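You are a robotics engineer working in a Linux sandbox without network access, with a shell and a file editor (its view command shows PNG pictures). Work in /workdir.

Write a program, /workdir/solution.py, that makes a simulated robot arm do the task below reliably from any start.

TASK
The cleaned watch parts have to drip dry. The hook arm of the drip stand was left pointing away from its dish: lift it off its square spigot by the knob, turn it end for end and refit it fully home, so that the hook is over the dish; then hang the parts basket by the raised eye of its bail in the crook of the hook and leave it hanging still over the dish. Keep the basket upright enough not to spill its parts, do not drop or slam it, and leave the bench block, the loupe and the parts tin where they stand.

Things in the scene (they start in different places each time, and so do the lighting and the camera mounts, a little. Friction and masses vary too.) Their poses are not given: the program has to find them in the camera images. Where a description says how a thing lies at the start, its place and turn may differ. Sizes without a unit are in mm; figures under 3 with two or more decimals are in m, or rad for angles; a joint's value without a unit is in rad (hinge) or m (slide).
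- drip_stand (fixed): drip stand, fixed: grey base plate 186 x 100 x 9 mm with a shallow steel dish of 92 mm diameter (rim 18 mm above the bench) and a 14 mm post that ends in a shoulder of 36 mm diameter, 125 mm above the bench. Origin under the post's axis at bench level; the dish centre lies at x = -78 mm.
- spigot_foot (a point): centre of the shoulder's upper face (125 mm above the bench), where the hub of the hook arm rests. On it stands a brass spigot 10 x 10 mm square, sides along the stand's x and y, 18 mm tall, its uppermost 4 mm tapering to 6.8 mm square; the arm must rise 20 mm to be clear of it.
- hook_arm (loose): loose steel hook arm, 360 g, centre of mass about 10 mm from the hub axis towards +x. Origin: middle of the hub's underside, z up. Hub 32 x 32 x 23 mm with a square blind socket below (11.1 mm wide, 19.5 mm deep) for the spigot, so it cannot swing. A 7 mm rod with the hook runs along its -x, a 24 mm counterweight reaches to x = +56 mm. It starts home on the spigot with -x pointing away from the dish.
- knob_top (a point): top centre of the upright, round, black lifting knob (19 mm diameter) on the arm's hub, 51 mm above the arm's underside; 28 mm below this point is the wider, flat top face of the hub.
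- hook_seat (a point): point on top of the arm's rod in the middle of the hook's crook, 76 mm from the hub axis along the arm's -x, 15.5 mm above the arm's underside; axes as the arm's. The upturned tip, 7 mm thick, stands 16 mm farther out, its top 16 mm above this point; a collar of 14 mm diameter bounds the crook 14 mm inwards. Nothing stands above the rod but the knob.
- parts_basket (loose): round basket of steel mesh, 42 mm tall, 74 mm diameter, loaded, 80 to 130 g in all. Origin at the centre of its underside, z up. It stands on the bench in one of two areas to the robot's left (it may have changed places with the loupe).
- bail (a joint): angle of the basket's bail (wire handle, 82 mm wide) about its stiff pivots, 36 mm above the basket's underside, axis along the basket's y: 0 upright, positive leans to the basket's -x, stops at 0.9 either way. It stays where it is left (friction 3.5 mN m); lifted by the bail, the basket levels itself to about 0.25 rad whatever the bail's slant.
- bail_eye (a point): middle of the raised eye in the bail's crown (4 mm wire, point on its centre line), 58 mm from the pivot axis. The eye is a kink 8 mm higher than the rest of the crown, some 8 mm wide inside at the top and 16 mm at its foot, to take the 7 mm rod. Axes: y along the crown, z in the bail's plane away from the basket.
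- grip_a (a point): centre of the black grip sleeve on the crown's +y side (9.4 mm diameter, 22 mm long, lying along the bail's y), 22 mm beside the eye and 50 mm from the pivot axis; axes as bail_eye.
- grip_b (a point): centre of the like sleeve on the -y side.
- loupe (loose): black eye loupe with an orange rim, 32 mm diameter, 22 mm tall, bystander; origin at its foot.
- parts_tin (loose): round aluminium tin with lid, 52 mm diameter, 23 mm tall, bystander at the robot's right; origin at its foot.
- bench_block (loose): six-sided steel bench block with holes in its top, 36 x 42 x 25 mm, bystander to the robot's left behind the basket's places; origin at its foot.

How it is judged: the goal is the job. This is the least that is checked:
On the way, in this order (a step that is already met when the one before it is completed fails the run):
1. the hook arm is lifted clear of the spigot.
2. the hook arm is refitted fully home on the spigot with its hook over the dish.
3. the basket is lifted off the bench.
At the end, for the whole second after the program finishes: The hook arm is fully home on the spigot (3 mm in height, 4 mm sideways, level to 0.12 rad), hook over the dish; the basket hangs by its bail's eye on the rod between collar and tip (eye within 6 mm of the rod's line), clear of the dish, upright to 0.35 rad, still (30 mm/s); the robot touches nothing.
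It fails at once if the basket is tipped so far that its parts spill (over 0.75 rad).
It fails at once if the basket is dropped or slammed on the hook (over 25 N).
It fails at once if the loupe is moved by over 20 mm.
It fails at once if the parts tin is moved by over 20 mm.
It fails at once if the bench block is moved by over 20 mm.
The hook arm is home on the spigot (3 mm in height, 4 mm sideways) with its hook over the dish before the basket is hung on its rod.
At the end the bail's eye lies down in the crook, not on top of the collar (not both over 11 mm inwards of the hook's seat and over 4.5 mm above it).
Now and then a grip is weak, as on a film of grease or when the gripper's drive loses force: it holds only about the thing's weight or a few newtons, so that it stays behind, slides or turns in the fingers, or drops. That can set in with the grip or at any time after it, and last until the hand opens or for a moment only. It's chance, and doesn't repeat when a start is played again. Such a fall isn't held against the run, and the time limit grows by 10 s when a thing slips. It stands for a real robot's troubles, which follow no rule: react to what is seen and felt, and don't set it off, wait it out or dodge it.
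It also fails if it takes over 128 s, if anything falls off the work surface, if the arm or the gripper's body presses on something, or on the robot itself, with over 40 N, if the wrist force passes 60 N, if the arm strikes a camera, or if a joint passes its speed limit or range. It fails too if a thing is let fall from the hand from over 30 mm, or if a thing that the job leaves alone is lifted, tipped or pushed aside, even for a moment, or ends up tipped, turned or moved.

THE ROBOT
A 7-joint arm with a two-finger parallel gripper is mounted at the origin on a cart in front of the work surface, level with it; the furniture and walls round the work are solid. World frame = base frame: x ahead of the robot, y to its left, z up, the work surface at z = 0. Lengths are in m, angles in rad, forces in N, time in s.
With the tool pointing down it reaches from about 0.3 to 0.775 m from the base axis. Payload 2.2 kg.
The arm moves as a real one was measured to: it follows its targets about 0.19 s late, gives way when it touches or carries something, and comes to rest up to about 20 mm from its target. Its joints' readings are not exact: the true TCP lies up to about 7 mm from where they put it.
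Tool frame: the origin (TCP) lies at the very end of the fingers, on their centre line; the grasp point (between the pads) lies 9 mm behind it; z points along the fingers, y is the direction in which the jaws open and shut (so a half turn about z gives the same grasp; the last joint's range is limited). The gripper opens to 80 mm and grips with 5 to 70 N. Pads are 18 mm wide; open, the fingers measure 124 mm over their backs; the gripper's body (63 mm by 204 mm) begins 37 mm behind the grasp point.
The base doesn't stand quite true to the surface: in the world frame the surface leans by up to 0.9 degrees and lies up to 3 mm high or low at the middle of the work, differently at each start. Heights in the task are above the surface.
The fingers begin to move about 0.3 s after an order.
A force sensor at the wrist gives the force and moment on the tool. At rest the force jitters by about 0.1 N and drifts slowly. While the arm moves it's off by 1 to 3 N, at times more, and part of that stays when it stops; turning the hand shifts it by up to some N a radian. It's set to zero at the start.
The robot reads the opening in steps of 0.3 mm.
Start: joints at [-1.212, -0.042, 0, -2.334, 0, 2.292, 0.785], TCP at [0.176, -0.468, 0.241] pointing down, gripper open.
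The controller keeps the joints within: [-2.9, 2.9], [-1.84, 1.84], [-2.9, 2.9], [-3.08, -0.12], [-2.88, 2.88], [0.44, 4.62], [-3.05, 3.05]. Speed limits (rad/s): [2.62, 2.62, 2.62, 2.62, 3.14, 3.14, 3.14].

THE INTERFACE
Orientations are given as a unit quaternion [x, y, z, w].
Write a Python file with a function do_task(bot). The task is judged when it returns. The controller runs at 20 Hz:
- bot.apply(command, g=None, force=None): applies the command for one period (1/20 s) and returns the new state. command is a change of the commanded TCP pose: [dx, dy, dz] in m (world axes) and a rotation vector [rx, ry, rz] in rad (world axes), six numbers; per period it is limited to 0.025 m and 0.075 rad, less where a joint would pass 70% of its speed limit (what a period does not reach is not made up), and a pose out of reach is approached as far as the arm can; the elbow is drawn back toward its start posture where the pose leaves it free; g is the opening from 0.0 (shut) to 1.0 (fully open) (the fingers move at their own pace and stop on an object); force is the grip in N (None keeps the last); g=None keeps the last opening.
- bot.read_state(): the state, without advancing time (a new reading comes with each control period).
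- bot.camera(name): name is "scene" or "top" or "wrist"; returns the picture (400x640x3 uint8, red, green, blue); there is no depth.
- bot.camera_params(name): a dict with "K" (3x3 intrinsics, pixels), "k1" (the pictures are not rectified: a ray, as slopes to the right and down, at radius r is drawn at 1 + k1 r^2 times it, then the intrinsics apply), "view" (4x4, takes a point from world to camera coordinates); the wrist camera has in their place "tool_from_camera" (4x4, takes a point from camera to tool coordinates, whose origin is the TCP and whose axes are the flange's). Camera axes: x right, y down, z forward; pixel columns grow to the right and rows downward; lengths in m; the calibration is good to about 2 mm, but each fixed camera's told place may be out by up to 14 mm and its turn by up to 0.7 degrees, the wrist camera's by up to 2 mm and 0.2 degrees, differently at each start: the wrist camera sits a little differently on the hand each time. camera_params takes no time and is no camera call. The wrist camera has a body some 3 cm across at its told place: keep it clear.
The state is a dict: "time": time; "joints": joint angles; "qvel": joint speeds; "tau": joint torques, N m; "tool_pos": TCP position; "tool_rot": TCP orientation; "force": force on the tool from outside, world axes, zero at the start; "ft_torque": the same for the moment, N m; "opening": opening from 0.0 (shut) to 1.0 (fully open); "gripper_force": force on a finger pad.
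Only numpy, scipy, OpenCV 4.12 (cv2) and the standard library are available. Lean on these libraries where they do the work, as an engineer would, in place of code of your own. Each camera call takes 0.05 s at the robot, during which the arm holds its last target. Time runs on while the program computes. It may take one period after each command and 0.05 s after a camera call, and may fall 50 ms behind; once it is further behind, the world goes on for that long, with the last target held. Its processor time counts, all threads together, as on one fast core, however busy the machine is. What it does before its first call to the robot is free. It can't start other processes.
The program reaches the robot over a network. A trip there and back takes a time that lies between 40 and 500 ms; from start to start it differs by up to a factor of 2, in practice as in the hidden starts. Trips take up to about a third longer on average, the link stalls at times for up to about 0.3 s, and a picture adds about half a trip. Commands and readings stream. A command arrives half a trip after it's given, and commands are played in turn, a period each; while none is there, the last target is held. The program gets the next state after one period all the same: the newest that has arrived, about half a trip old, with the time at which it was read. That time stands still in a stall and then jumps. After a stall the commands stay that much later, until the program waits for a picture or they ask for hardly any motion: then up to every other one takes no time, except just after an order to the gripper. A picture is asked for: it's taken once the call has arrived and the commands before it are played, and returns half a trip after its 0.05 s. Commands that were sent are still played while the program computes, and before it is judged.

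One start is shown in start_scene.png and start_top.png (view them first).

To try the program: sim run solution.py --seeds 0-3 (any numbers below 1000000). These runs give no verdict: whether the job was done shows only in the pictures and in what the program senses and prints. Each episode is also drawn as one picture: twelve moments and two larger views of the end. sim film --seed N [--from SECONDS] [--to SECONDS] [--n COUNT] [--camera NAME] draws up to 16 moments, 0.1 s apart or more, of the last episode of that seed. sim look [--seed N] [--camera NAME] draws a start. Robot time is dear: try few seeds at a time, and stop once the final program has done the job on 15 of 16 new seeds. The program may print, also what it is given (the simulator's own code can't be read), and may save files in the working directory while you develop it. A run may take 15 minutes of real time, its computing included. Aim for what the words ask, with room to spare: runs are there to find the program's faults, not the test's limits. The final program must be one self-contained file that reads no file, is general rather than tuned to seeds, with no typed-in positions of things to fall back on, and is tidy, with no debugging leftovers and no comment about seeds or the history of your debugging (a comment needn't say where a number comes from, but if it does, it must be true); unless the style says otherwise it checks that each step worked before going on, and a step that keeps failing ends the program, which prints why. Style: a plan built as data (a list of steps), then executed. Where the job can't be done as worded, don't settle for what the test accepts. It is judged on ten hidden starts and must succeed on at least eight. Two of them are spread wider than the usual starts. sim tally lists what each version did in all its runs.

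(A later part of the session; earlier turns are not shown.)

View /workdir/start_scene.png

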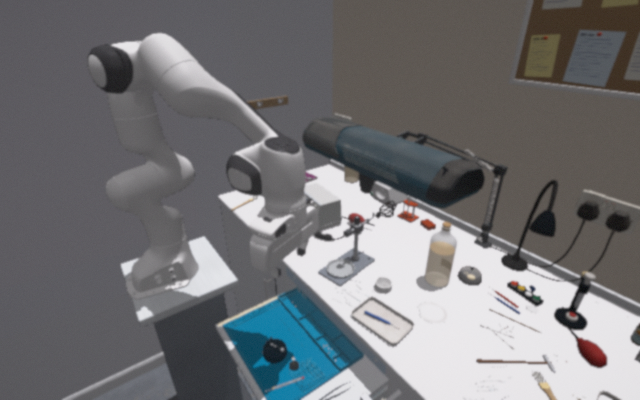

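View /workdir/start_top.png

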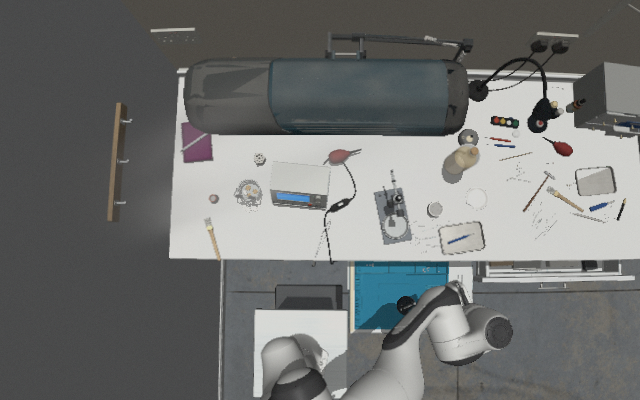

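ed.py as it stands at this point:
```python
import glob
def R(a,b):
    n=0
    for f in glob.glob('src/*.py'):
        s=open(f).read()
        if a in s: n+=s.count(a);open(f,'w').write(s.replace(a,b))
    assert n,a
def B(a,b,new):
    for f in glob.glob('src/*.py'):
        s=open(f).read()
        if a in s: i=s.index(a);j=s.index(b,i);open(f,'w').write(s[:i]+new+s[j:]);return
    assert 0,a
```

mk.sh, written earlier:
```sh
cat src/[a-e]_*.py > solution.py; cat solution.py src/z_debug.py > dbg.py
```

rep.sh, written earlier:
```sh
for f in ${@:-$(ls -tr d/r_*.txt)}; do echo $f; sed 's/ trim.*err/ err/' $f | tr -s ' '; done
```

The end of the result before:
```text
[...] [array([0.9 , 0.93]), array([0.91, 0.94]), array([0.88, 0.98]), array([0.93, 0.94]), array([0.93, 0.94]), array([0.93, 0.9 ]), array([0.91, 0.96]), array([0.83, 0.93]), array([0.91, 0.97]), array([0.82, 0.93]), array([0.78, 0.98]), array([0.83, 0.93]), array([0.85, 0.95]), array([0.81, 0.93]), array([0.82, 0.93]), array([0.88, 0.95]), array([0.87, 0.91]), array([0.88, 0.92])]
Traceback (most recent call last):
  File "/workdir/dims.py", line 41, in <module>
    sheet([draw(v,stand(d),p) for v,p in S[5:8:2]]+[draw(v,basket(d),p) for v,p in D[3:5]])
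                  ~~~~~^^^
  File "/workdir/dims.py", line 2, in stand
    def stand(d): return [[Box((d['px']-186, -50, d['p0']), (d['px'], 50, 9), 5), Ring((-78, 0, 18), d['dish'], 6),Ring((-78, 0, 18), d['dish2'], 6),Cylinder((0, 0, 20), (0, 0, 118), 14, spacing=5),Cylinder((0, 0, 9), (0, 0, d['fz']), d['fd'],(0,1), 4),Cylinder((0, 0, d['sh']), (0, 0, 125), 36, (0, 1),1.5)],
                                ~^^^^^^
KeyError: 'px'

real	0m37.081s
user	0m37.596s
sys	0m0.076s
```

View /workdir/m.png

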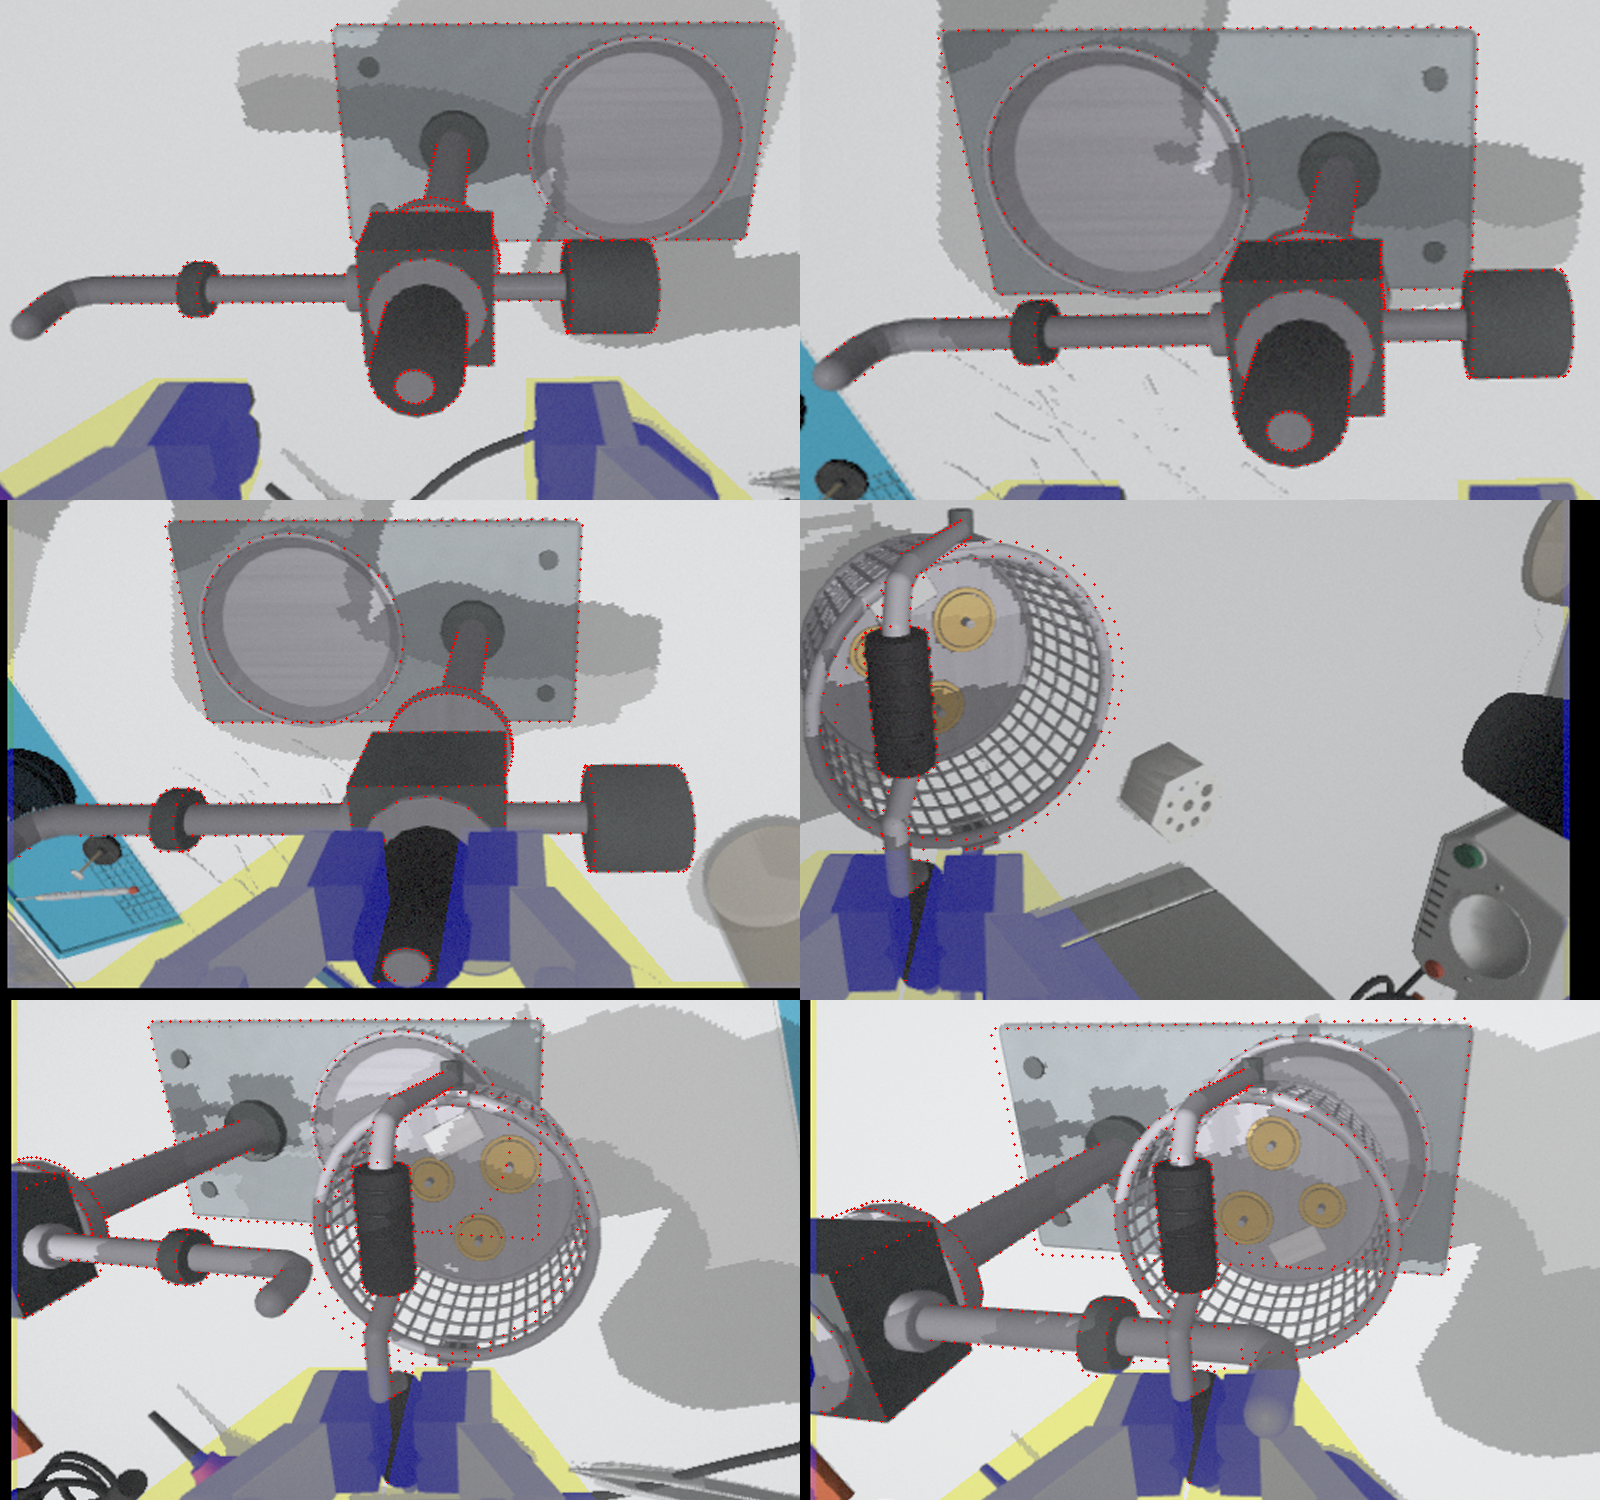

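```bash
cd /workdir; python3 - <<'E'
from ed import *
R("def __init__(self, low, high, spacing=2.5)","def __init__(self, low, high, spacing=2.5, top_only=False)")
R("for i in range(8) for bit","for i in range(4 * top_only, 8) for bit")
R("Box((-136.5, -50, 0), (49.5, 50, 9), 5)","Box((-136, -50, 0), (50, 50, 8.5), 5, top_only=True)")
R("91.5, 6), ","91.8, 6), ")
R("         Cylinder((0, 0, 20)","         Cylinder((0, 0, 9), (0, 0, 14), 30, (0, 1), 4),                    # foot\n         Cylinder((0, 0, 20)")
R("(-57, 0, 12), 14, (0, 1)),    ","(-56.7, 0, 12), 13.4, (0, 1)),")
R("(-92.3, 0, 17), (-92.3, 0, 28), 7)]","(-93, 0, 19), (-93, 0, 28), 7)]    ")
R("(0, 0, 3), 70,","(0, 0, 3.7), 70.5,");R("49.5), (0, 40 * s, 46)","50.2), (0, 39 * s, 46.8)")
B("    def measure_lifted_basket","    def tool_for",'''    def measure_lifted_basket(self, in_hand=True, at_hook=False):
        """Measure the basket in the hand or on the hook; at the hook, the arm too in the same picture."""
        view = self.robot.look()
        expected = view.tool @ self.held if in_hand else self.bail
        hinge = SLEEVE if in_hand else BAIL_EYE

        def fit_bail(droop, slide):
            start = expected @ pose(hinge - slide * MM * Z, droop * X)
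            return fit(view, [BAIL], lambda v: [displaced(start, v) @ pose(-hinge)], spread(3, 0.1, 0.05))

        found = fit_bail(0, 0)
        if found.support[0] < 0.8:
            found = best(fit_bail(droop, slide) for slide in (0, 4) for droop in np.arange(-0.14, 0.4, 0.07))
        bail = found.poses[0]
        swung = [bail @ inv(bail_pose(np.eye(4), slant)) for slant in np.arange(-0.7, 0.7, 0.04)]
        slant = slant_of(search(view, RIM, swung, lattice((1, 1, 0), 1)), bail)

        def place(v):
            moved = displaced(bail @ pose(hinge), v[:6]) @ pose(-hinge)
            poses = [moved @ inv(bail_pose(np.eye(4), slant + v[6])), moved]
            if at_hook:
                home = displaced(self.home(), v[7:13])
                poses += [home @ pose((*v[13:15], 0), (self.arm_turn() + v[15]) * Z), home @ pose(-SHOULDER_HEIGHT * Z)]
            return poses

        found = fit(view, [BASKET, BAIL] + [HOOK_ARM, STAND] * at_hook, place,
                    spread(1, 0.02, 0.02) + [0.03] + (spread(4, 0.01, 0.02) + SOCKET_PLAY) * at_hook)
        if found.support[1:].min() < SEEN:
            return False
        self.basket, self.bail = found.poses[:2]
        self.held = inv(view.tool) @ self.bail
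        if at_hook:
            self.arm, self.stand = found.poses[2:]
        return True

''')
R("with_arm","at_hook")
R("ARM_LIFT = 26 * MM\n","ARM_LIFT = 26 * MM\nSOCKET_PLAY = [0.4 * MM, 0.4 * MM, 0.02]\n")
R("""        for attempt in range(10):""","""        pressed = False
        for attempt in range(10):""")
R("error[2] < 1.2 * MM or","error[2] < (2 if pressed else 1) * MM or")
R("""            if error[2] > 13 * MM and not centred:
""","""            pressed = centred or error[2] < 13 * MM
            if not pressed:
""")
R("min(0.8 + 0.2 * attempt, 1.5)","min(0.9 + 0.2 * attempt, 1.5)")
R("norm(error[:3]) > 2.5 * MM or","norm(error[:2]) > 3 * MM or error[2] > 2.5 * MM or")
R("    if 'BAIL' in d:","    if names==['BAIL']: return r\n    if 'BAIL' in d:")
E
sh mk.sh; rm d/r_*; time sim run dbg.py --seeds 2-5; sh rep.sh
```

```text
seed 2: stopped at 128.01 s: out of time (128.01 s, 2.58 s of it while the program computed)
  peaks (forces smoothed over 0.04 s; joint_speed as a share of its limit): {'wrist_N': 5.75, 'joint_speed': 0.44}
  printed:
    id 63624
    80.9 s, bring the basket to the hook: the basket is not seen in the fingers
    110.8 s, bring the basket to the hook: the basket is not seen in the fingers
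    127.4 bring the basket to the hook | F [-0.45  0.7  -1.23] gap 8.0 gf 50 trim [-0.21  0.94  2.51 -8.36 -5.48 -3.25] err [-3.28  0.47  4.74] d11
seed 3: ran (75.74 s, 1.97 s of it while the program computed)
  peaks (forces smoothed over 0.04 s; joint_speed as a share of its limit): {'wrist_N': 6.73, 'joint_speed': 0.38}
  printed:
    id 79975
    Done: the hook arm is turned and the basket hangs over the dish.
       v19 74.1 [0.71 0.91 0.84 0.88] basket [ 463.09 -284.97   47.65] yaw 0.03 tilt 0.01 slant -0.03 eye/tool [23.55 -1.02 29.23] droop 0.01 EYE [ 0.01 -1.41 -0.52]
seed 4: ran (75.99 s, 2.12 s of it while the program computed)
  peaks (forces smoothed over 0.04 s; joint_speed as a share of its limit): {'wrist_N': 5.15, 'joint_speed': 0.38}
  printed:
    id 76936
    Done: the hook arm is turned and the basket hangs over the dish.
       v20 74.4 [0.84 0.91 0.9  0.92] basket [ 483.57 -324.64   54.47] yaw -0.35 tilt 0.04 slant -0.03 eye/tool [24.37 -1.69 28.77] droop -0.02 EYE [ 0.46  0.98 -0.05]
seed 5: ran (78.29 s, 2.02 s of it while the program computed)
  peaks (forces smoothed over 0.04 s; joint_speed as a share of its limit): {'wrist_N': 5.22, 'joint_speed': 0.5}
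  printed:
    id 17195
    Done: the hook arm is turned and the basket hangs over the dish.
       v17 76.6 [0.86 0.95 0.91 0.96] basket [ 462.24 -325.37   46.34] yaw -0.19 tilt 0.07 slant -0.09 eye/tool [25.64 -2.76 28.45] droop -0.00 EYE [ 2.27  0.81 -0.43]
seed 2 drawn, picture: /workdir/pics/film_16_2.png
seed 3 drawn, picture: /workdir/pics/film_16_3.png
seed 4 drawn, picture: /workdir/pics/film_16_4.png
seed 5 drawn, picture: /workdir/pics/film_16_5.png
4 run
d/r_17195.txt
0.0 survey the bench | F [0. 0. 0.] gap 80.1 gf 0 err [0. 0. 0.] d7
0.5 find the stand | F [0. 0. 0.] gap 80.1 gf 0 err [ 0. 0. -0.] d7
 v1 3.9 [0.95 0.97] arm [ 0. 0. -0.] yaw 3.142 tilt 0.000 held [ 11.45 -35.21 125.13] stand [ 535.77 -339.33 -3.12] -0.19
3.9 grip the knob | F [ 1.21 -0.02 0.25] gap 50.0 gf 0 err [1.29 0.39 3.4 ] d10
 v2 7.5 [0.94 0.98] arm [ 0.12 -0.29 0.84] yaw 3.141 tilt 0.007 held [-4.18 2.74 66.99] stand [ 536.81 -336.68 -3.58] -0.19
10.8 lift the arm off the spigot | F [0.67 0.05 0.38] gap 17.7 gf 60 err [ 0. -0. 0.01] d10
 v3 14.0 [0.8 0.92] arm [-0.29 -2.13 25.31] yaw 3.135 tilt 0.012 held [ 0.32 0.83 29.1 ] stand [ 536.27 -337.63 -3.28] -0.19
14.0 turn the arm | F [ 0.5 -0.04 -3.79] gap 17.7 gf 60 err [0.17 0.8 1.43] d9
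19.1 seat the arm | F [ 0.04 -1.77 -3.57] gap 17.7 gf 60 err [0.29 0.18 1.51] d9
 v4 19.9 [0.97 0.9 ] arm [-1.94 0.85 21.92] yaw 0.009 tilt 0.016 held [ 0.33 0.68 29.12] stand [ 538.88 -334.19 -3.11] -0.19
 v5 22.6 [0.96 0.91] arm [ 0.06 0.01 20.22] yaw -0.001 tilt 0.005 held [ 0.31 0.67 29.14] stand [ 539.28 -333.97 -2.83] -0.19
 v6 25.7 [0.94 0.9 ] arm [0.38 0.33 0.35] yaw 0.009 tilt 0.008 held [ 0.25 0.61 29.1 ] stand [ 538.86 -333.97 -2.74] -0.19
25.7 release the knob | F [-0.64 -1.28 0.55] gap 17.7 gf 60 err [ 0.16 -0.29 -7.41] d10
28.9 check the arm | F [-0.16 -1.7 0.02] gap 50.0 gf 0 err [-3.16 2.48 -0.4 ] d10
 v7 29.7 [0.95 0.98] arm [0.31 0.46 0.01] yaw 0.009 tilt 0.008 held [ 2.35 -4.9 76.57] stand [ 539.09 -334.57 -2.74] -0.19
29.7 find the basket | F [-0.02 -1.66 -0.08] gap 50.0 gf 0 err [-3.05 2.52 -0.36] d9
 v8 33.9 [0.89 0.93] basket [538.68 302. 6.34] yaw 2.81 tilt 0.02 slant 0.49 eye/tool [ -2.09 -26. 102.84] droop 0.13
33.9 raise the bail | F [ 0.31 -1.3 -0.19] gap 32.0 gf 0 err [-1.34 2.74 -1.95] d9
 v9 37.6 [0.93 0.88] basket [537.67 303.06 7.03] yaw 2.82 tilt 0.03 slant 0.48 eye/tool [-22.49 -4.04 19.34] droop -0.00
46.5 grip a sleeve | F [ 0.18 -1.79 0.02] gap 32.0 gf 0 err [-0.89 -2.83 1.1 ] d9
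 v10 50.5 [0.88 0.92] basket [538.74 306.29 5.89] yaw 2.81 tilt 0.02 slant -0.02 eye/tool [ 25.4 1.73 -14.72] droop 0.00
53.6 lift the basket | F [ 0.08 -1.73 0.28] gap 8.3 gf 50 err [ 0.05 -0.12 -0.06] d10
 v11 56.6 [0.91 0.95] basket [541.43 308.24 47.73] yaw 2.83 tilt 0.03 slant -0.06 eye/tool [ 22.24 -0.38 -15.97] droop 0.01
56.6 bring the basket to the hook | F [ 0.01 -1.74 -0.96] gap 8.3 gf 50 err [-2.07 -2.26 5.86] d10
 v12 64.1 [0.89 0.91 0.92 0.88] basket [ 412.61 -313.41 74.82] yaw -0.19 tilt 0.10 slant -0.08 eye/tool [ 22.36 -0.27 -16.23] droop 0.01 EYE [-46.56 -0.2 28.07]
64.1 thread the bail | F [ 0.3 -0.45 -0.69] gap 8.3 gf 50 err [-1.01 1.38 1.67] d10
 v13 67.7 [0.88 0.91 0.9 0.92] basket [ 461.16 -321.9 60.28] yaw -0.18 tilt 0.08 slant -0.08 eye/tool [ 22.4 -0.25 -16.31] droop 0.01 EYE [ 1.65 -0.25 13.84]
67.7 lower the basket | F [ 0.02 -0.09 -0.81] gap 8.3 gf 50 err [-1.29 0.08 0.46] d9
 v14 70.8 [0.89 0.95 0.77 0.85] basket [ 461.42 -323.99 45.83] yaw -0.18 tilt 0.07 slant -0.07 eye/tool [ 22.29 -0.17 -16.21] droop 0.01 EYE [ 2. 0.82 -0.62]
70.8 release the basket | F [ 0.08 -0.44 0.18] gap 8.3 gf 50 err [-1.6 2.6 -1.07] d10
74.1 check the basket | F [-0.14 0.12 0.03] gap 32.0 gf 0 err [-2.77 2.2 -0.17] d10
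 v15 74.9 [0.86 0.94 0.92 0.95] basket [ 461.94 -325.74 46.23] yaw -0.19 tilt 0.07 slant -0.09 eye/tool [25.92 -2.71 28.56] droop -0.00 EYE [ 2.33 0.88 -0.56]
 v16 75.7 [0.85 0.95 0.91 0.96] basket [ 462.23 -325.45 46.31] yaw -0.19 tilt 0.07 slant -0.09 eye/tool [25.61 -2.78 28.49] droop -0.00 EYE [ 2.26 0.83 -0.43]
 v17 76.6 [0.86 0.95 0.91 0.96] basket [ 462.24 -325.37 46.34] yaw -0.19 tilt 0.07 slant -0.09 eye/tool [25.64 -2.76 28.45] droop -0.00 EYE [ 2.27 0.81 -0.43]
d/r_79975.txt
0.0 survey the bench | F [0. 0. 0.] gap 80.1 gf 0 err [0. 0. 0.] d7
0.4 find the stand | F [0. 0. 0.] gap 80.1 gf 0 err [ 0. 0. -0.] d7
 v1 3.7 [0.87 0.94] arm [0. 0. 0.] yaw 3.142 tilt 0.000 held [ -4.24 -28.09 122.25] stand [ 540.59 -283.75 -0.34] 0.04
3.7 grip the knob | F [ 0.09 -0.11 -0.3 ] gap 50.0 gf 0 err [1.23 0.48 3.37] d8
 v2 6.9 [0.87 0.93] arm [-1.15 -2.21 1.71] yaw 3.134 tilt 0.022 held [-3.77 2.88 66.67] stand [ 540.43 -283.68 -1.54] 0.04
10.1 lift the arm off the spigot | F [ 0.23 -0.33 0.59] gap 17.7 gf 60 err [ 0. -0. 0.02] d8
 v3 13.1 [0.85 0.83] arm [-0.68 0.35 26.11] yaw 3.137 tilt 0.043 held [-3.39 0.43 29.02] stand [ 540.95 -283.29 -0.83] 0.03
13.1 turn the arm | F [ 0.08 -0.43 -3.77] gap 17.7 gf 60 err [0.34 0.56 1.02] d8
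18.7 seat the arm | F [-0.53 -0.25 -3.66] gap 17.7 gf 60 err [0.48 0.29 1.26] d8
 v4 19.3 [0.92 0.9 ] arm [-0.54 2.14 22.35] yaw 0.010 tilt 0.018 held [-3.03 0.25 29.04] stand [ 540.58 -283.57 -0.2 ] 0.03
 v5 21.2 [0.93 0.92] arm [-1.28 -2.46 21.08] yaw -0.004 tilt 0.002 held [-3.05 0.26 29.02] stand [ 542.19 -280.23 -0.26] 0.03
 v6 22.8 [0.87 0.86] arm [ 0.91 1.56 19.62] yaw -0.001 tilt 0.004 held [-3.04 0.24 29.05] stand [ 541.11 -282.63 -0.03] 0.03
 v7 24.5 [0.89 0.88] arm [-0.63 -0.22 19.73] yaw 0.001 tilt 0.004 held [-3.05 0.24 29.09] stand [ 541.26 -282.15 -0.11] 0.03
 v8 27.3 [0.83 0.85] arm [0.22 0.2 0.28] yaw 0.005 tilt 0.015 held [-3.08 0.18 29.04] stand [ 541.63 -280.74 0.22] 0.03
27.3 release the knob | F [-1.07 0.69 0.82] gap 17.7 gf 60 err [-0.12 -1.72 -7.53] d8
30.3 check the arm | F [-0.66 -0.44 0.04] gap 50.0 gf 0 err [-3. 1.48 -0.93] d8
 v9 30.9 [0.93 0.96] arm [ 0.27 1.4 -0.21] yaw 0.007 tilt 0.020 held [-0.93 -6.08 77.03] stand [ 541.68 -281.24 0.39] 0.03
30.9 find the basket | F [-0.65 -0.5 -0.13] gap 50.0 gf 0 err [-2.96 1.46 -0.91] d8
 v10 34.3 [0.69 0.94] basket [531.24 199.54 1.88] yaw 0.14 tilt 0.02 slant -0.55 eye/tool [ 8.4 -23.58 111.37] droop -0.08
34.3 raise the bail | F [-0.3 -0.1 -0.08] gap 32.0 gf 0 err [ 1.48 1.73 -3.5 ] d8
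 v11 37.3 [0.69 0.93] basket [528.27 203.67 3.07] yaw 0.15 tilt 0.02 slant -0.54 eye/tool [-18.66 -6.06 19.17] droop -0.02
45.1 grip a sleeve | F [-0.61 -0.48 0.13] gap 32.0 gf 0 err [ 0.58 -2.8 0.64] d8
 v12 49.3 [0.66 0.88] basket [528.66 205.55 2.02] yaw 0.15 tilt 0.02 slant 0.01 eye/tool [ 24.9 -0.03 -14.81] droop 0.01
51.7 lift the basket | F [-0.4 -0.33 -0.22] gap 8.3 gf 50 err [ 0.83 -0.56 -0.32] d8
 v13 54.4 [0.64 0.84] basket [531.75 206.91 43.92] yaw -2.98 tilt 0.04 slant -0.01 eye/tool [ 21.94 -0.91 -16.15] droop 0.00
54.4 bring the basket to the hook | F [-0.41 -0.45 -1.01] gap 8.3 gf 50 err [-1.3 -1.67 5.89] d8
 v14 61.1 [0.71 0.89 0.88 0.82] basket [ 412.96 -284.53 76.04] yaw 0.04 tilt 0.02 slant -0.01 eye/tool [ 21.89 -0.75 -16.17] droop 0.00 EYE [-46.94 2.09 28.47]
61.1 thread the bail | F [ 0.27 0.09 -0.96] gap 8.3 gf 50 err [-0.02 -1.05 1.26] d8
 v15 66.0 [0.68 0.8 0.85 0.83] basket [ 461.05 -284.79 61.95] yaw 0.04 tilt 0.01 slant -0.01 eye/tool [ 21.86 -0.77 -15.97] droop 0.00 EYE [-0.22 -0.95 14.02]
66.0 lower the basket | F [ 0.01 0.18 -1. ] gap 8.3 gf 50 err [-0.14 0.48 0.18] d8
 v16 68.9 [0.62 0.84 0.8 0.82] basket [ 461.81 -285.45 47.47] yaw 0.03 tilt 0.01 slant -0.01 eye/tool [ 21.9 -0.77 -16.22] droop -0.00 EYE [-0.02 -0.65 -0.74]
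68.9 release the basket | F [-0. 0.42 -0.43] gap 8.3 gf 50 err [-0.32 1.24 -0.88] d8
72.0 check the basket | F [ 0.42 -0.46 0.39] gap 32.0 gf 0 err [-2.05 0.52 -0.85] d8
 v17 72.7 [0.69 0.87 0.85 0.89] basket [ 463.43 -284.97 47.51] yaw 0.03 tilt 0.01 slant -0.01 eye/tool [23.45 -1.04 29.37] droop 0.01 EYE [ 0.12 -1.36 -0.62]
 v18 73.4 [0.71 0.91 0.86 0.86] basket [ 463.07 -284.88 47.57] yaw 0.03 tilt 0.01 slant -0.03 eye/tool [23.53 -1.02 29.31] droop 0.01 EYE [ 0.02 -1.42 -0.57]
 v19 74.1 [0.71 0.91 0.84 0.88] basket [ 463.09 -284.97 47.65] yaw 0.03 tilt 0.01 slant -0.03 eye/tool [23.55 -1.02 29.23] droop 0.01 EYE [ 0.01 -1.41 -0.52]
d/r_76936.txt
0.0 survey the bench | F [0. 0. 0.] gap 80.1 gf 0 err [0. 0. 0.] d7
0.4 find the stand | F [0. 0. 0.] gap 80.1 gf 0 err [-0. -0. -0.] d7
 v1 3.6 [0.92 0.95] arm [ 0. -0. -0.] yaw 3.142 tilt 0.000 held [ 8.1 -48.89 117.3 ] stand [ 554.67 -350.99 4.68] -0.34
3.6 grip the knob | F [ 0.02 1.02 -0.01] gap 50.0 gf 0 err [1.45 0.55 3.49] d6
 v2 6.5 [0.92 0.97] arm [-0.01 -0.3 0.95] yaw 3.140 tilt 0.008 held [-4.63 1.87 67.05] stand [ 554.62 -350.33 3.91] -0.34
9.4 lift the arm off the spigot | F [0.15 0.45 0.73] gap 17.7 gf 60 err [ 0. -0. 0.01] d6
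 v3 12.2 [0.93 0.96] arm [-0.57 0.29 25.39] yaw 3.141 tilt 0.011 held [-1.59 0.41 28.71] stand [ 554.73 -350.29 4.22] -0.34
12.2 turn the arm | F [ 0.05 0.68 -3.46] gap 17.7 gf 60 err [ 0.1 -0.05 1.43] d6
17.7 seat the arm | F [ 1.72 0.62 -3.4 ] gap 17.7 gf 60 err [0.13 0.25 1.16] d6
 v4 18.3 [0.95 0.97] arm [-0.62 0.78 22.67] yaw 0.009 tilt 0.012 held [-1.57 0.23 28.69] stand [ 556.46 -348.25 4.84] -0.34
 v5 20.0 [0.94 0.95] arm [ 0.33 2.49 21.49] yaw 0.008 tilt 0.003 held [-1.57 0.22 28.7 ] stand [ 556.14 -349.07 4.95] -0.34
 v6 21.6 [0.93 0.95] arm [ 0.45 2.24 20.63] yaw 0.008 tilt 0.003 held [-1.57 0.23 28.73] stand [ 555.93 -349.42 4.96] -0.34
 v7 22.9 [0.93 0.95] arm [ 0.05 0.52 19.66] yaw 0.001 tilt 0.002 held [-1.59 0.23 28.74] stand [ 556.18 -349.1 5.01] -0.34
 v8 25.7 [0.92 0.92] arm [ 0.37 -0.18 -0.01] yaw -0.004 tilt 0.008 held [-1.82 0.15 28.68] stand [ 556.24 -348.45 5.11] -0.34
25.7 release the knob | F [0.8 0.96 0.26] gap 17.7 gf 60 err [-0.49 -0.6 -7.03] d7
28.6 check the arm | F [1.61 0.3 0.38] gap 50.0 gf 0 err [-3.53 2.24 -0.79] d7
 v9 29.2 [0.93 0.96] arm [ 0.38 -0.01 -0.15] yaw -0.003 tilt 0.008 held [-1.05 -5.52 76.88] stand [ 556.29 -349.05 5. ] -0.34
29.2 find the basket | F [1.56 0.33 0.1 ] gap 50.0 gf 0 err [-3.46 2.2 -0.75] d7
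 v10 33.0 [0.91 0.93] basket [514.67 252.5 3.73] yaw 3.06 tilt 0.00 slant 0.64 eye/tool [-17.94 -17.15 111.43] droop 0.05
33.0 raise the bail | F [ 1.72 0.89 -0.2 ] gap 32.0 gf 0 err [ 0.04 2.43 -2.72] d7
 v11 36.1 [0.92 0.95] basket [512.44 255.77 4.71] yaw 3.06 tilt 0.01 slant 0.63 eye/tool [-21. -4.9 18.34] droop -0.01
44.4 grip a sleeve | F [ 1.83 0.66 -0.57] gap 32.0 gf 0 err [-0.98 -3.48 -0.03] d7
 v12 48.6 [0.86 0.93] basket [514.11 258.83 3.37] yaw 3.07 tilt 0.00 slant -0.00 eye/tool [ 26.72 0.21 -14.74] droop 0.01
50.9 lift the basket | F [ 1.98 0.63 -0.74] gap 8.3 gf 50 err [ 0.48 -0.18 -0.2 ] d7
 v13 53.6 [0.88 0.96] basket [517.61 260.98 45.83] yaw 3.07 tilt 0.03 slant -0.01 eye/tool [ 22.32 -1.02 -16.33] droop 0.00
53.6 bring the basket to the hook | F [ 1.96 0.61 -1.3 ] gap 8.3 gf 50 err [-1.9 -1.96 5.61] d7
 v14 60.5 [0.87 0.93 0.93 0.88] basket [ 438.57 -305.79 82.67] yaw -0.34 tilt 0.01 slant -0.00 eye/tool [ 22.25 -0.9 -16.07] droop 0.00 EYE [-48.04 1.04 27.6 ]
60.5 thread the bail | F [ 0.46 0.47 -0.98] gap 8.3 gf 50 err [0.23 0.27 1.42] d7
 v15 65.4 [0.92 0.89 0.86 0.9 ] basket [ 484.08 -324.29 68.56] yaw -0.35 tilt 0.01 slant -0.01 eye/tool [ 22.3 -0.88 -16.19] droop 0.00 EYE [ 0.2 -2.73 14.16]
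 v16 67.0 [0.9 0.92 0.88 0.9 ] basket [ 485.1 -321.01 66.5 ] yaw -0.34 tilt 0.00 slant -0.01 eye/tool [ 22.28 -0.87 -16.15] droop 0.00 EYE [-0.46 0.2 12.23]
67.0 lower the basket | F [ 0.06 0.63 -1.11] gap 8.3 gf 50 err [ 0.18 -1.13 -0.19] d7
 v17 69.5 [0.87 0.89 0.86 0.87] basket [ 485.17 -322.28 54.06] yaw -0.34 tilt 0.01 slant -0.01 eye/tool [ 22.31 -0.87 -16.32] droop -0.00 EYE [ 0.67 0.84 -0.32]
69.5 release the basket | F [-0.27 0.65 -0.57] gap 8.3 gf 50 err [-0.23 0.88 -1.18] d7
72.6 check the basket | F [ 0.02 0.45 -0.17] gap 32.0 gf 0 err [-2.44 1.03 -0.87] d7
 v18 73.2 [0.83 0.95 0.87 0.91] basket [ 483.88 -325.66 54.17] yaw -0.34 tilt 0.04 slant -0.01 eye/tool [24.2 -1.53 29.06] droop -0.03 EYE [ 0.66 1.13 -0.42]
 v19 73.7 [0.87 0.94 0.89 0.93] basket [ 484.22 -325.16 54.23] yaw -0.34 tilt 0.03 slant -0.01 eye/tool [24.28 -1.71 29.02] droop -0.03 EYE [ 0.51 1.03 -0.24]
 v20 74.4 [0.84 0.91 0.9 0.92] basket [ 483.57 -324.64 54.47] yaw -0.35 tilt 0.04 slant -0.03 eye/tool [24.37 -1.69 28.77] droop -0.02 EYE [ 0.46 0.98 -0.05]
d/r_63624.txt
0.0 survey the bench | F [0. 0. 0.] gap 80.1 gf 0 err [0. 0. 0.] d7
0.5 find the stand | F [0. 0. 0.] gap 80.1 gf 0 err [0. 0. 0.] d7
 v1 4.1 [0.94 0.97] arm [ 0. -0. 0.] yaw 3.142 tilt 0.000 held [ 10.5 -24.21 122.62] stand [ 571.39 -316.8 -1.03] -0.33
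4.1 grip the knob | F [ 0.69 -0.12 0.05] gap 50.0 gf 0 err [1.49 1.07 3.69] d10
 v2 7.9 [0.95 0.96] arm [-0.19 -0.23 0.92] yaw 3.141 tilt 0.013 held [-3.32 4.27 66.81] stand [ 571.89 -314.41 -1.37] -0.33
11.2 lift the arm off the spigot | F [-0.74 -0.01 0.66] gap 17.7 gf 60 err [-0. 0. 0.] d11
 v3 14.7 [0.96 0.9 ] arm [ 0.09 0.46 25.3 ] yaw -3.138 tilt 0.014 held [-0.01 0.66 29. ] stand [ 571.78 -315.29 -0.93] -0.33
14.7 turn the arm | F [-0.25 -0.17 -3.62] gap 17.7 gf 60 err [-0.34 -0.46 1.48] d11
20.5 seat the arm | F [-0.54 0.59 -3.48] gap 17.7 gf 60 err [0.6 0.42 1.46] d11
 v4 21.4 [0.93 0.89] arm [-1.65 3.44 22.75] yaw 0.004 tilt 0.012 held [ 0.11 0.47 29.04] stand [ 573.95 -316.63 -0.45] -0.33
 v5 24.4 [0.94 0.89] arm [-0.13 1.98 21.45] yaw 0.001 tilt 0.005 held [ 0.12 0.44 29.09] stand [ 573.17 -318.83 -0.26] -0.34
 v6 26.4 [0.93 0.9 ] arm [-0.72 -2.19 20.81] yaw -0.003 tilt 0.004 held [ 0.06 0.44 29.12] stand [ 573.62 -317.56 -0.43] -0.34
 v7 28.2 [0.94 0.9 ] arm [-0.21 0.73 19.69] yaw -0.000 tilt 0.002 held [ 0.12 0.45 29.06] stand [ 573.36 -318.62 -0.26] -0.34
 v8 31.5 [0.87 0.88] arm [ 0.26 1.36 -0.39] yaw 0.003 tilt 0.018 held [ 0.1 0.36 29.09] stand [ 573.64 -317.29 0.28] -0.34
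31.5 release the knob | F [-1.81 1.32 0.18] gap 17.7 gf 60 err [-0.25 -1.03 -7.19] d10
34.9 check the arm | F [-0.75 0.56 0.34] gap 50.0 gf 0 err [-3.36 1.77 -0.65] d10
 v9 35.6 [0.9 0.92] arm [ 0.46 1.32 -0.34] yaw 0.001 tilt 0.020 held [ 0.26 -5.89 76.64] stand [ 573.75 -317.64 0.03] -0.34
35.6 find the basket | F [-0.75 0.48 0.06] gap 50.0 gf 0 err [-3.29 1.73 -0.62] d10
 v10 40.3 [0.91 0.89] basket [521.83 380.47 4.96] yaw 0.05 tilt 0.02 slant -0.60 eye/tool [-26.91 -42.79 107.02] droop -0.04
40.3 raise the bail | F [-0.83 1.44 -0.11] gap 32.0 gf 0 err [-1.59 1.96 -1.88] d10
 v11 44.2 [0.84 0.92] basket [521.23 382.67 8.26] yaw 0.05 tilt 0.02 slant -0.57 eye/tool [-20.6 -2.6 17.72] droop -0.01
53.7 grip a sleeve | F [-0.77 0.49 0.04] gap 32.0 gf 0 err [-2.93 2.1 1.29] d11
 v12 58.5 [0.84 0.69] basket [523.3 382.11 7.07] yaw 0.04 tilt 0.02 slant 0.03 eye/tool [ 20.73 4.45 -15.46] droop 0.00
61.6 lift the basket | F [-0.93 0.42 0.46] gap 8.3 gf 50 err [-0.49 0.29 0.12] d11
 v13 64.6 [0.93 0.91] basket [527.87 384.14 48.58] yaw -3.09 tilt 0.03 slant -0.06 eye/tool [ 21.97 -0.8 -16.02] droop 0.00
64.6 bring the basket to the hook | F [-0.73 0.51 -1.13] gap 8.3 gf 50 err [-3.06 -1.98 6.21] d11
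 v14 72.8 [0.86 0.96 0.45 0.59] basket [ 452.4 -276.51 76.84] yaw -0.34 tilt 0.06 slant -0.06 eye/tool [ 22.13 -0.69 -16.23] droop 0.01 EYE [-47.2 7.2 27.76]
!!! the basket is not seen in the fingers
80.9 find the basket | F [-0.35 -0.06 0.32] gap 32.0 gf 0 err [-5.74 4.34 -0.31] d11
 v15 86.1 [0.92 0.9 ] basket [ 401.12 -160.2 1.61] yaw 2.76 tilt 0.02 slant -0.01 eye/tool [ -9.61 4.58 107.1 ] droop -0.01
86.1 raise the bail | F [-0.62 0.94 0.1 ] gap 32.0 gf 0 err [ 0.5 -0.8 -2.9] d11
86.1 grip a sleeve | F [-0.62 0.94 0.1 ] gap 32.0 gf 0 err [ 0.5 -0.8 -2.9] d11
 v16 89.6 [0.59 0.73] basket [ 406.14 -165.1 -1.38] yaw 2.78 tilt 0.01 slant 0.17 eye/tool [19.73 -5.44 25.35] droop 0.03
92.9 lift the basket | F [-0.45 0.68 0.27] gap 8.3 gf 50 err [-1.58 -0.27 -0.87] d11
 v17 96.0 [0.48 0.83] basket [ 396.63 -158.66 46.44] yaw 2.78 tilt 0.38 slant 0.46 eye/tool [ 21.96 -0.02 -16.91] droop -0.00
96.0 bring the basket to the hook | F [-0.53 0.71 -0.97] gap 8.3 gf 50 err [-5.95 0.28 2.86] d11
 v18 102.5 [0.68 0.83 0.44 0.55] basket [ 454.35 -281.84 75.87] yaw -0.34 tilt 0.08 slant -0.13 eye/tool [ 21.54 0.74 -15.77] droop -0.04 EYE [-47.56 5.92 26.91]
!!! the basket is not seen in the fingers
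110.8 find the basket | F [-0.13 -0.22 0.09] gap 32.0 gf 0 err [-6.53 3.43 -0.03] d11
 v19 116.0 [0.94 0.92] basket [ 406.82 -164.92 1.67] yaw 2.78 tilt 0.01 slant 0.08 eye/tool [-13.12 3.11 103.47] droop 0.02
116.0 raise the bail | F [-0.7 0.81 -0.02] gap 32.0 gf 0 err [-0.7 -1.54 -2.44] d11
116.0 grip a sleeve | F [-0.7 0.81 -0.02] gap 32.0 gf 0 err [-0.7 -1.54 -2.44] d11
 v20 119.4 [0.89 0.98] basket [ 404.48 -167.01 -0.38] yaw 2.79 tilt 0.02 slant 0.10 eye/tool [19.25 -4.77 22.81] droop 0.01
124.4 lift the basket | F [-0.6 0.59 0.08] gap 8.0 gf 50 err [-0.42 0.05 -0.23] d11
 v21 127.4 [0.91 0.93] basket [ 409.8 -165.31 42.64] yaw 2.78 tilt 0.03 slant 0.05 eye/tool [ 24.54 -0.71 -16.08] droop -0.00
127.4 bring the basket to the hook | F [-0.45 0.7 -1.23] gap 8.0 gf 50 err [-3.28 0.47 4.74] d11

real	2m9.293s
user	0m0.016s
sys	0m0.012s
```

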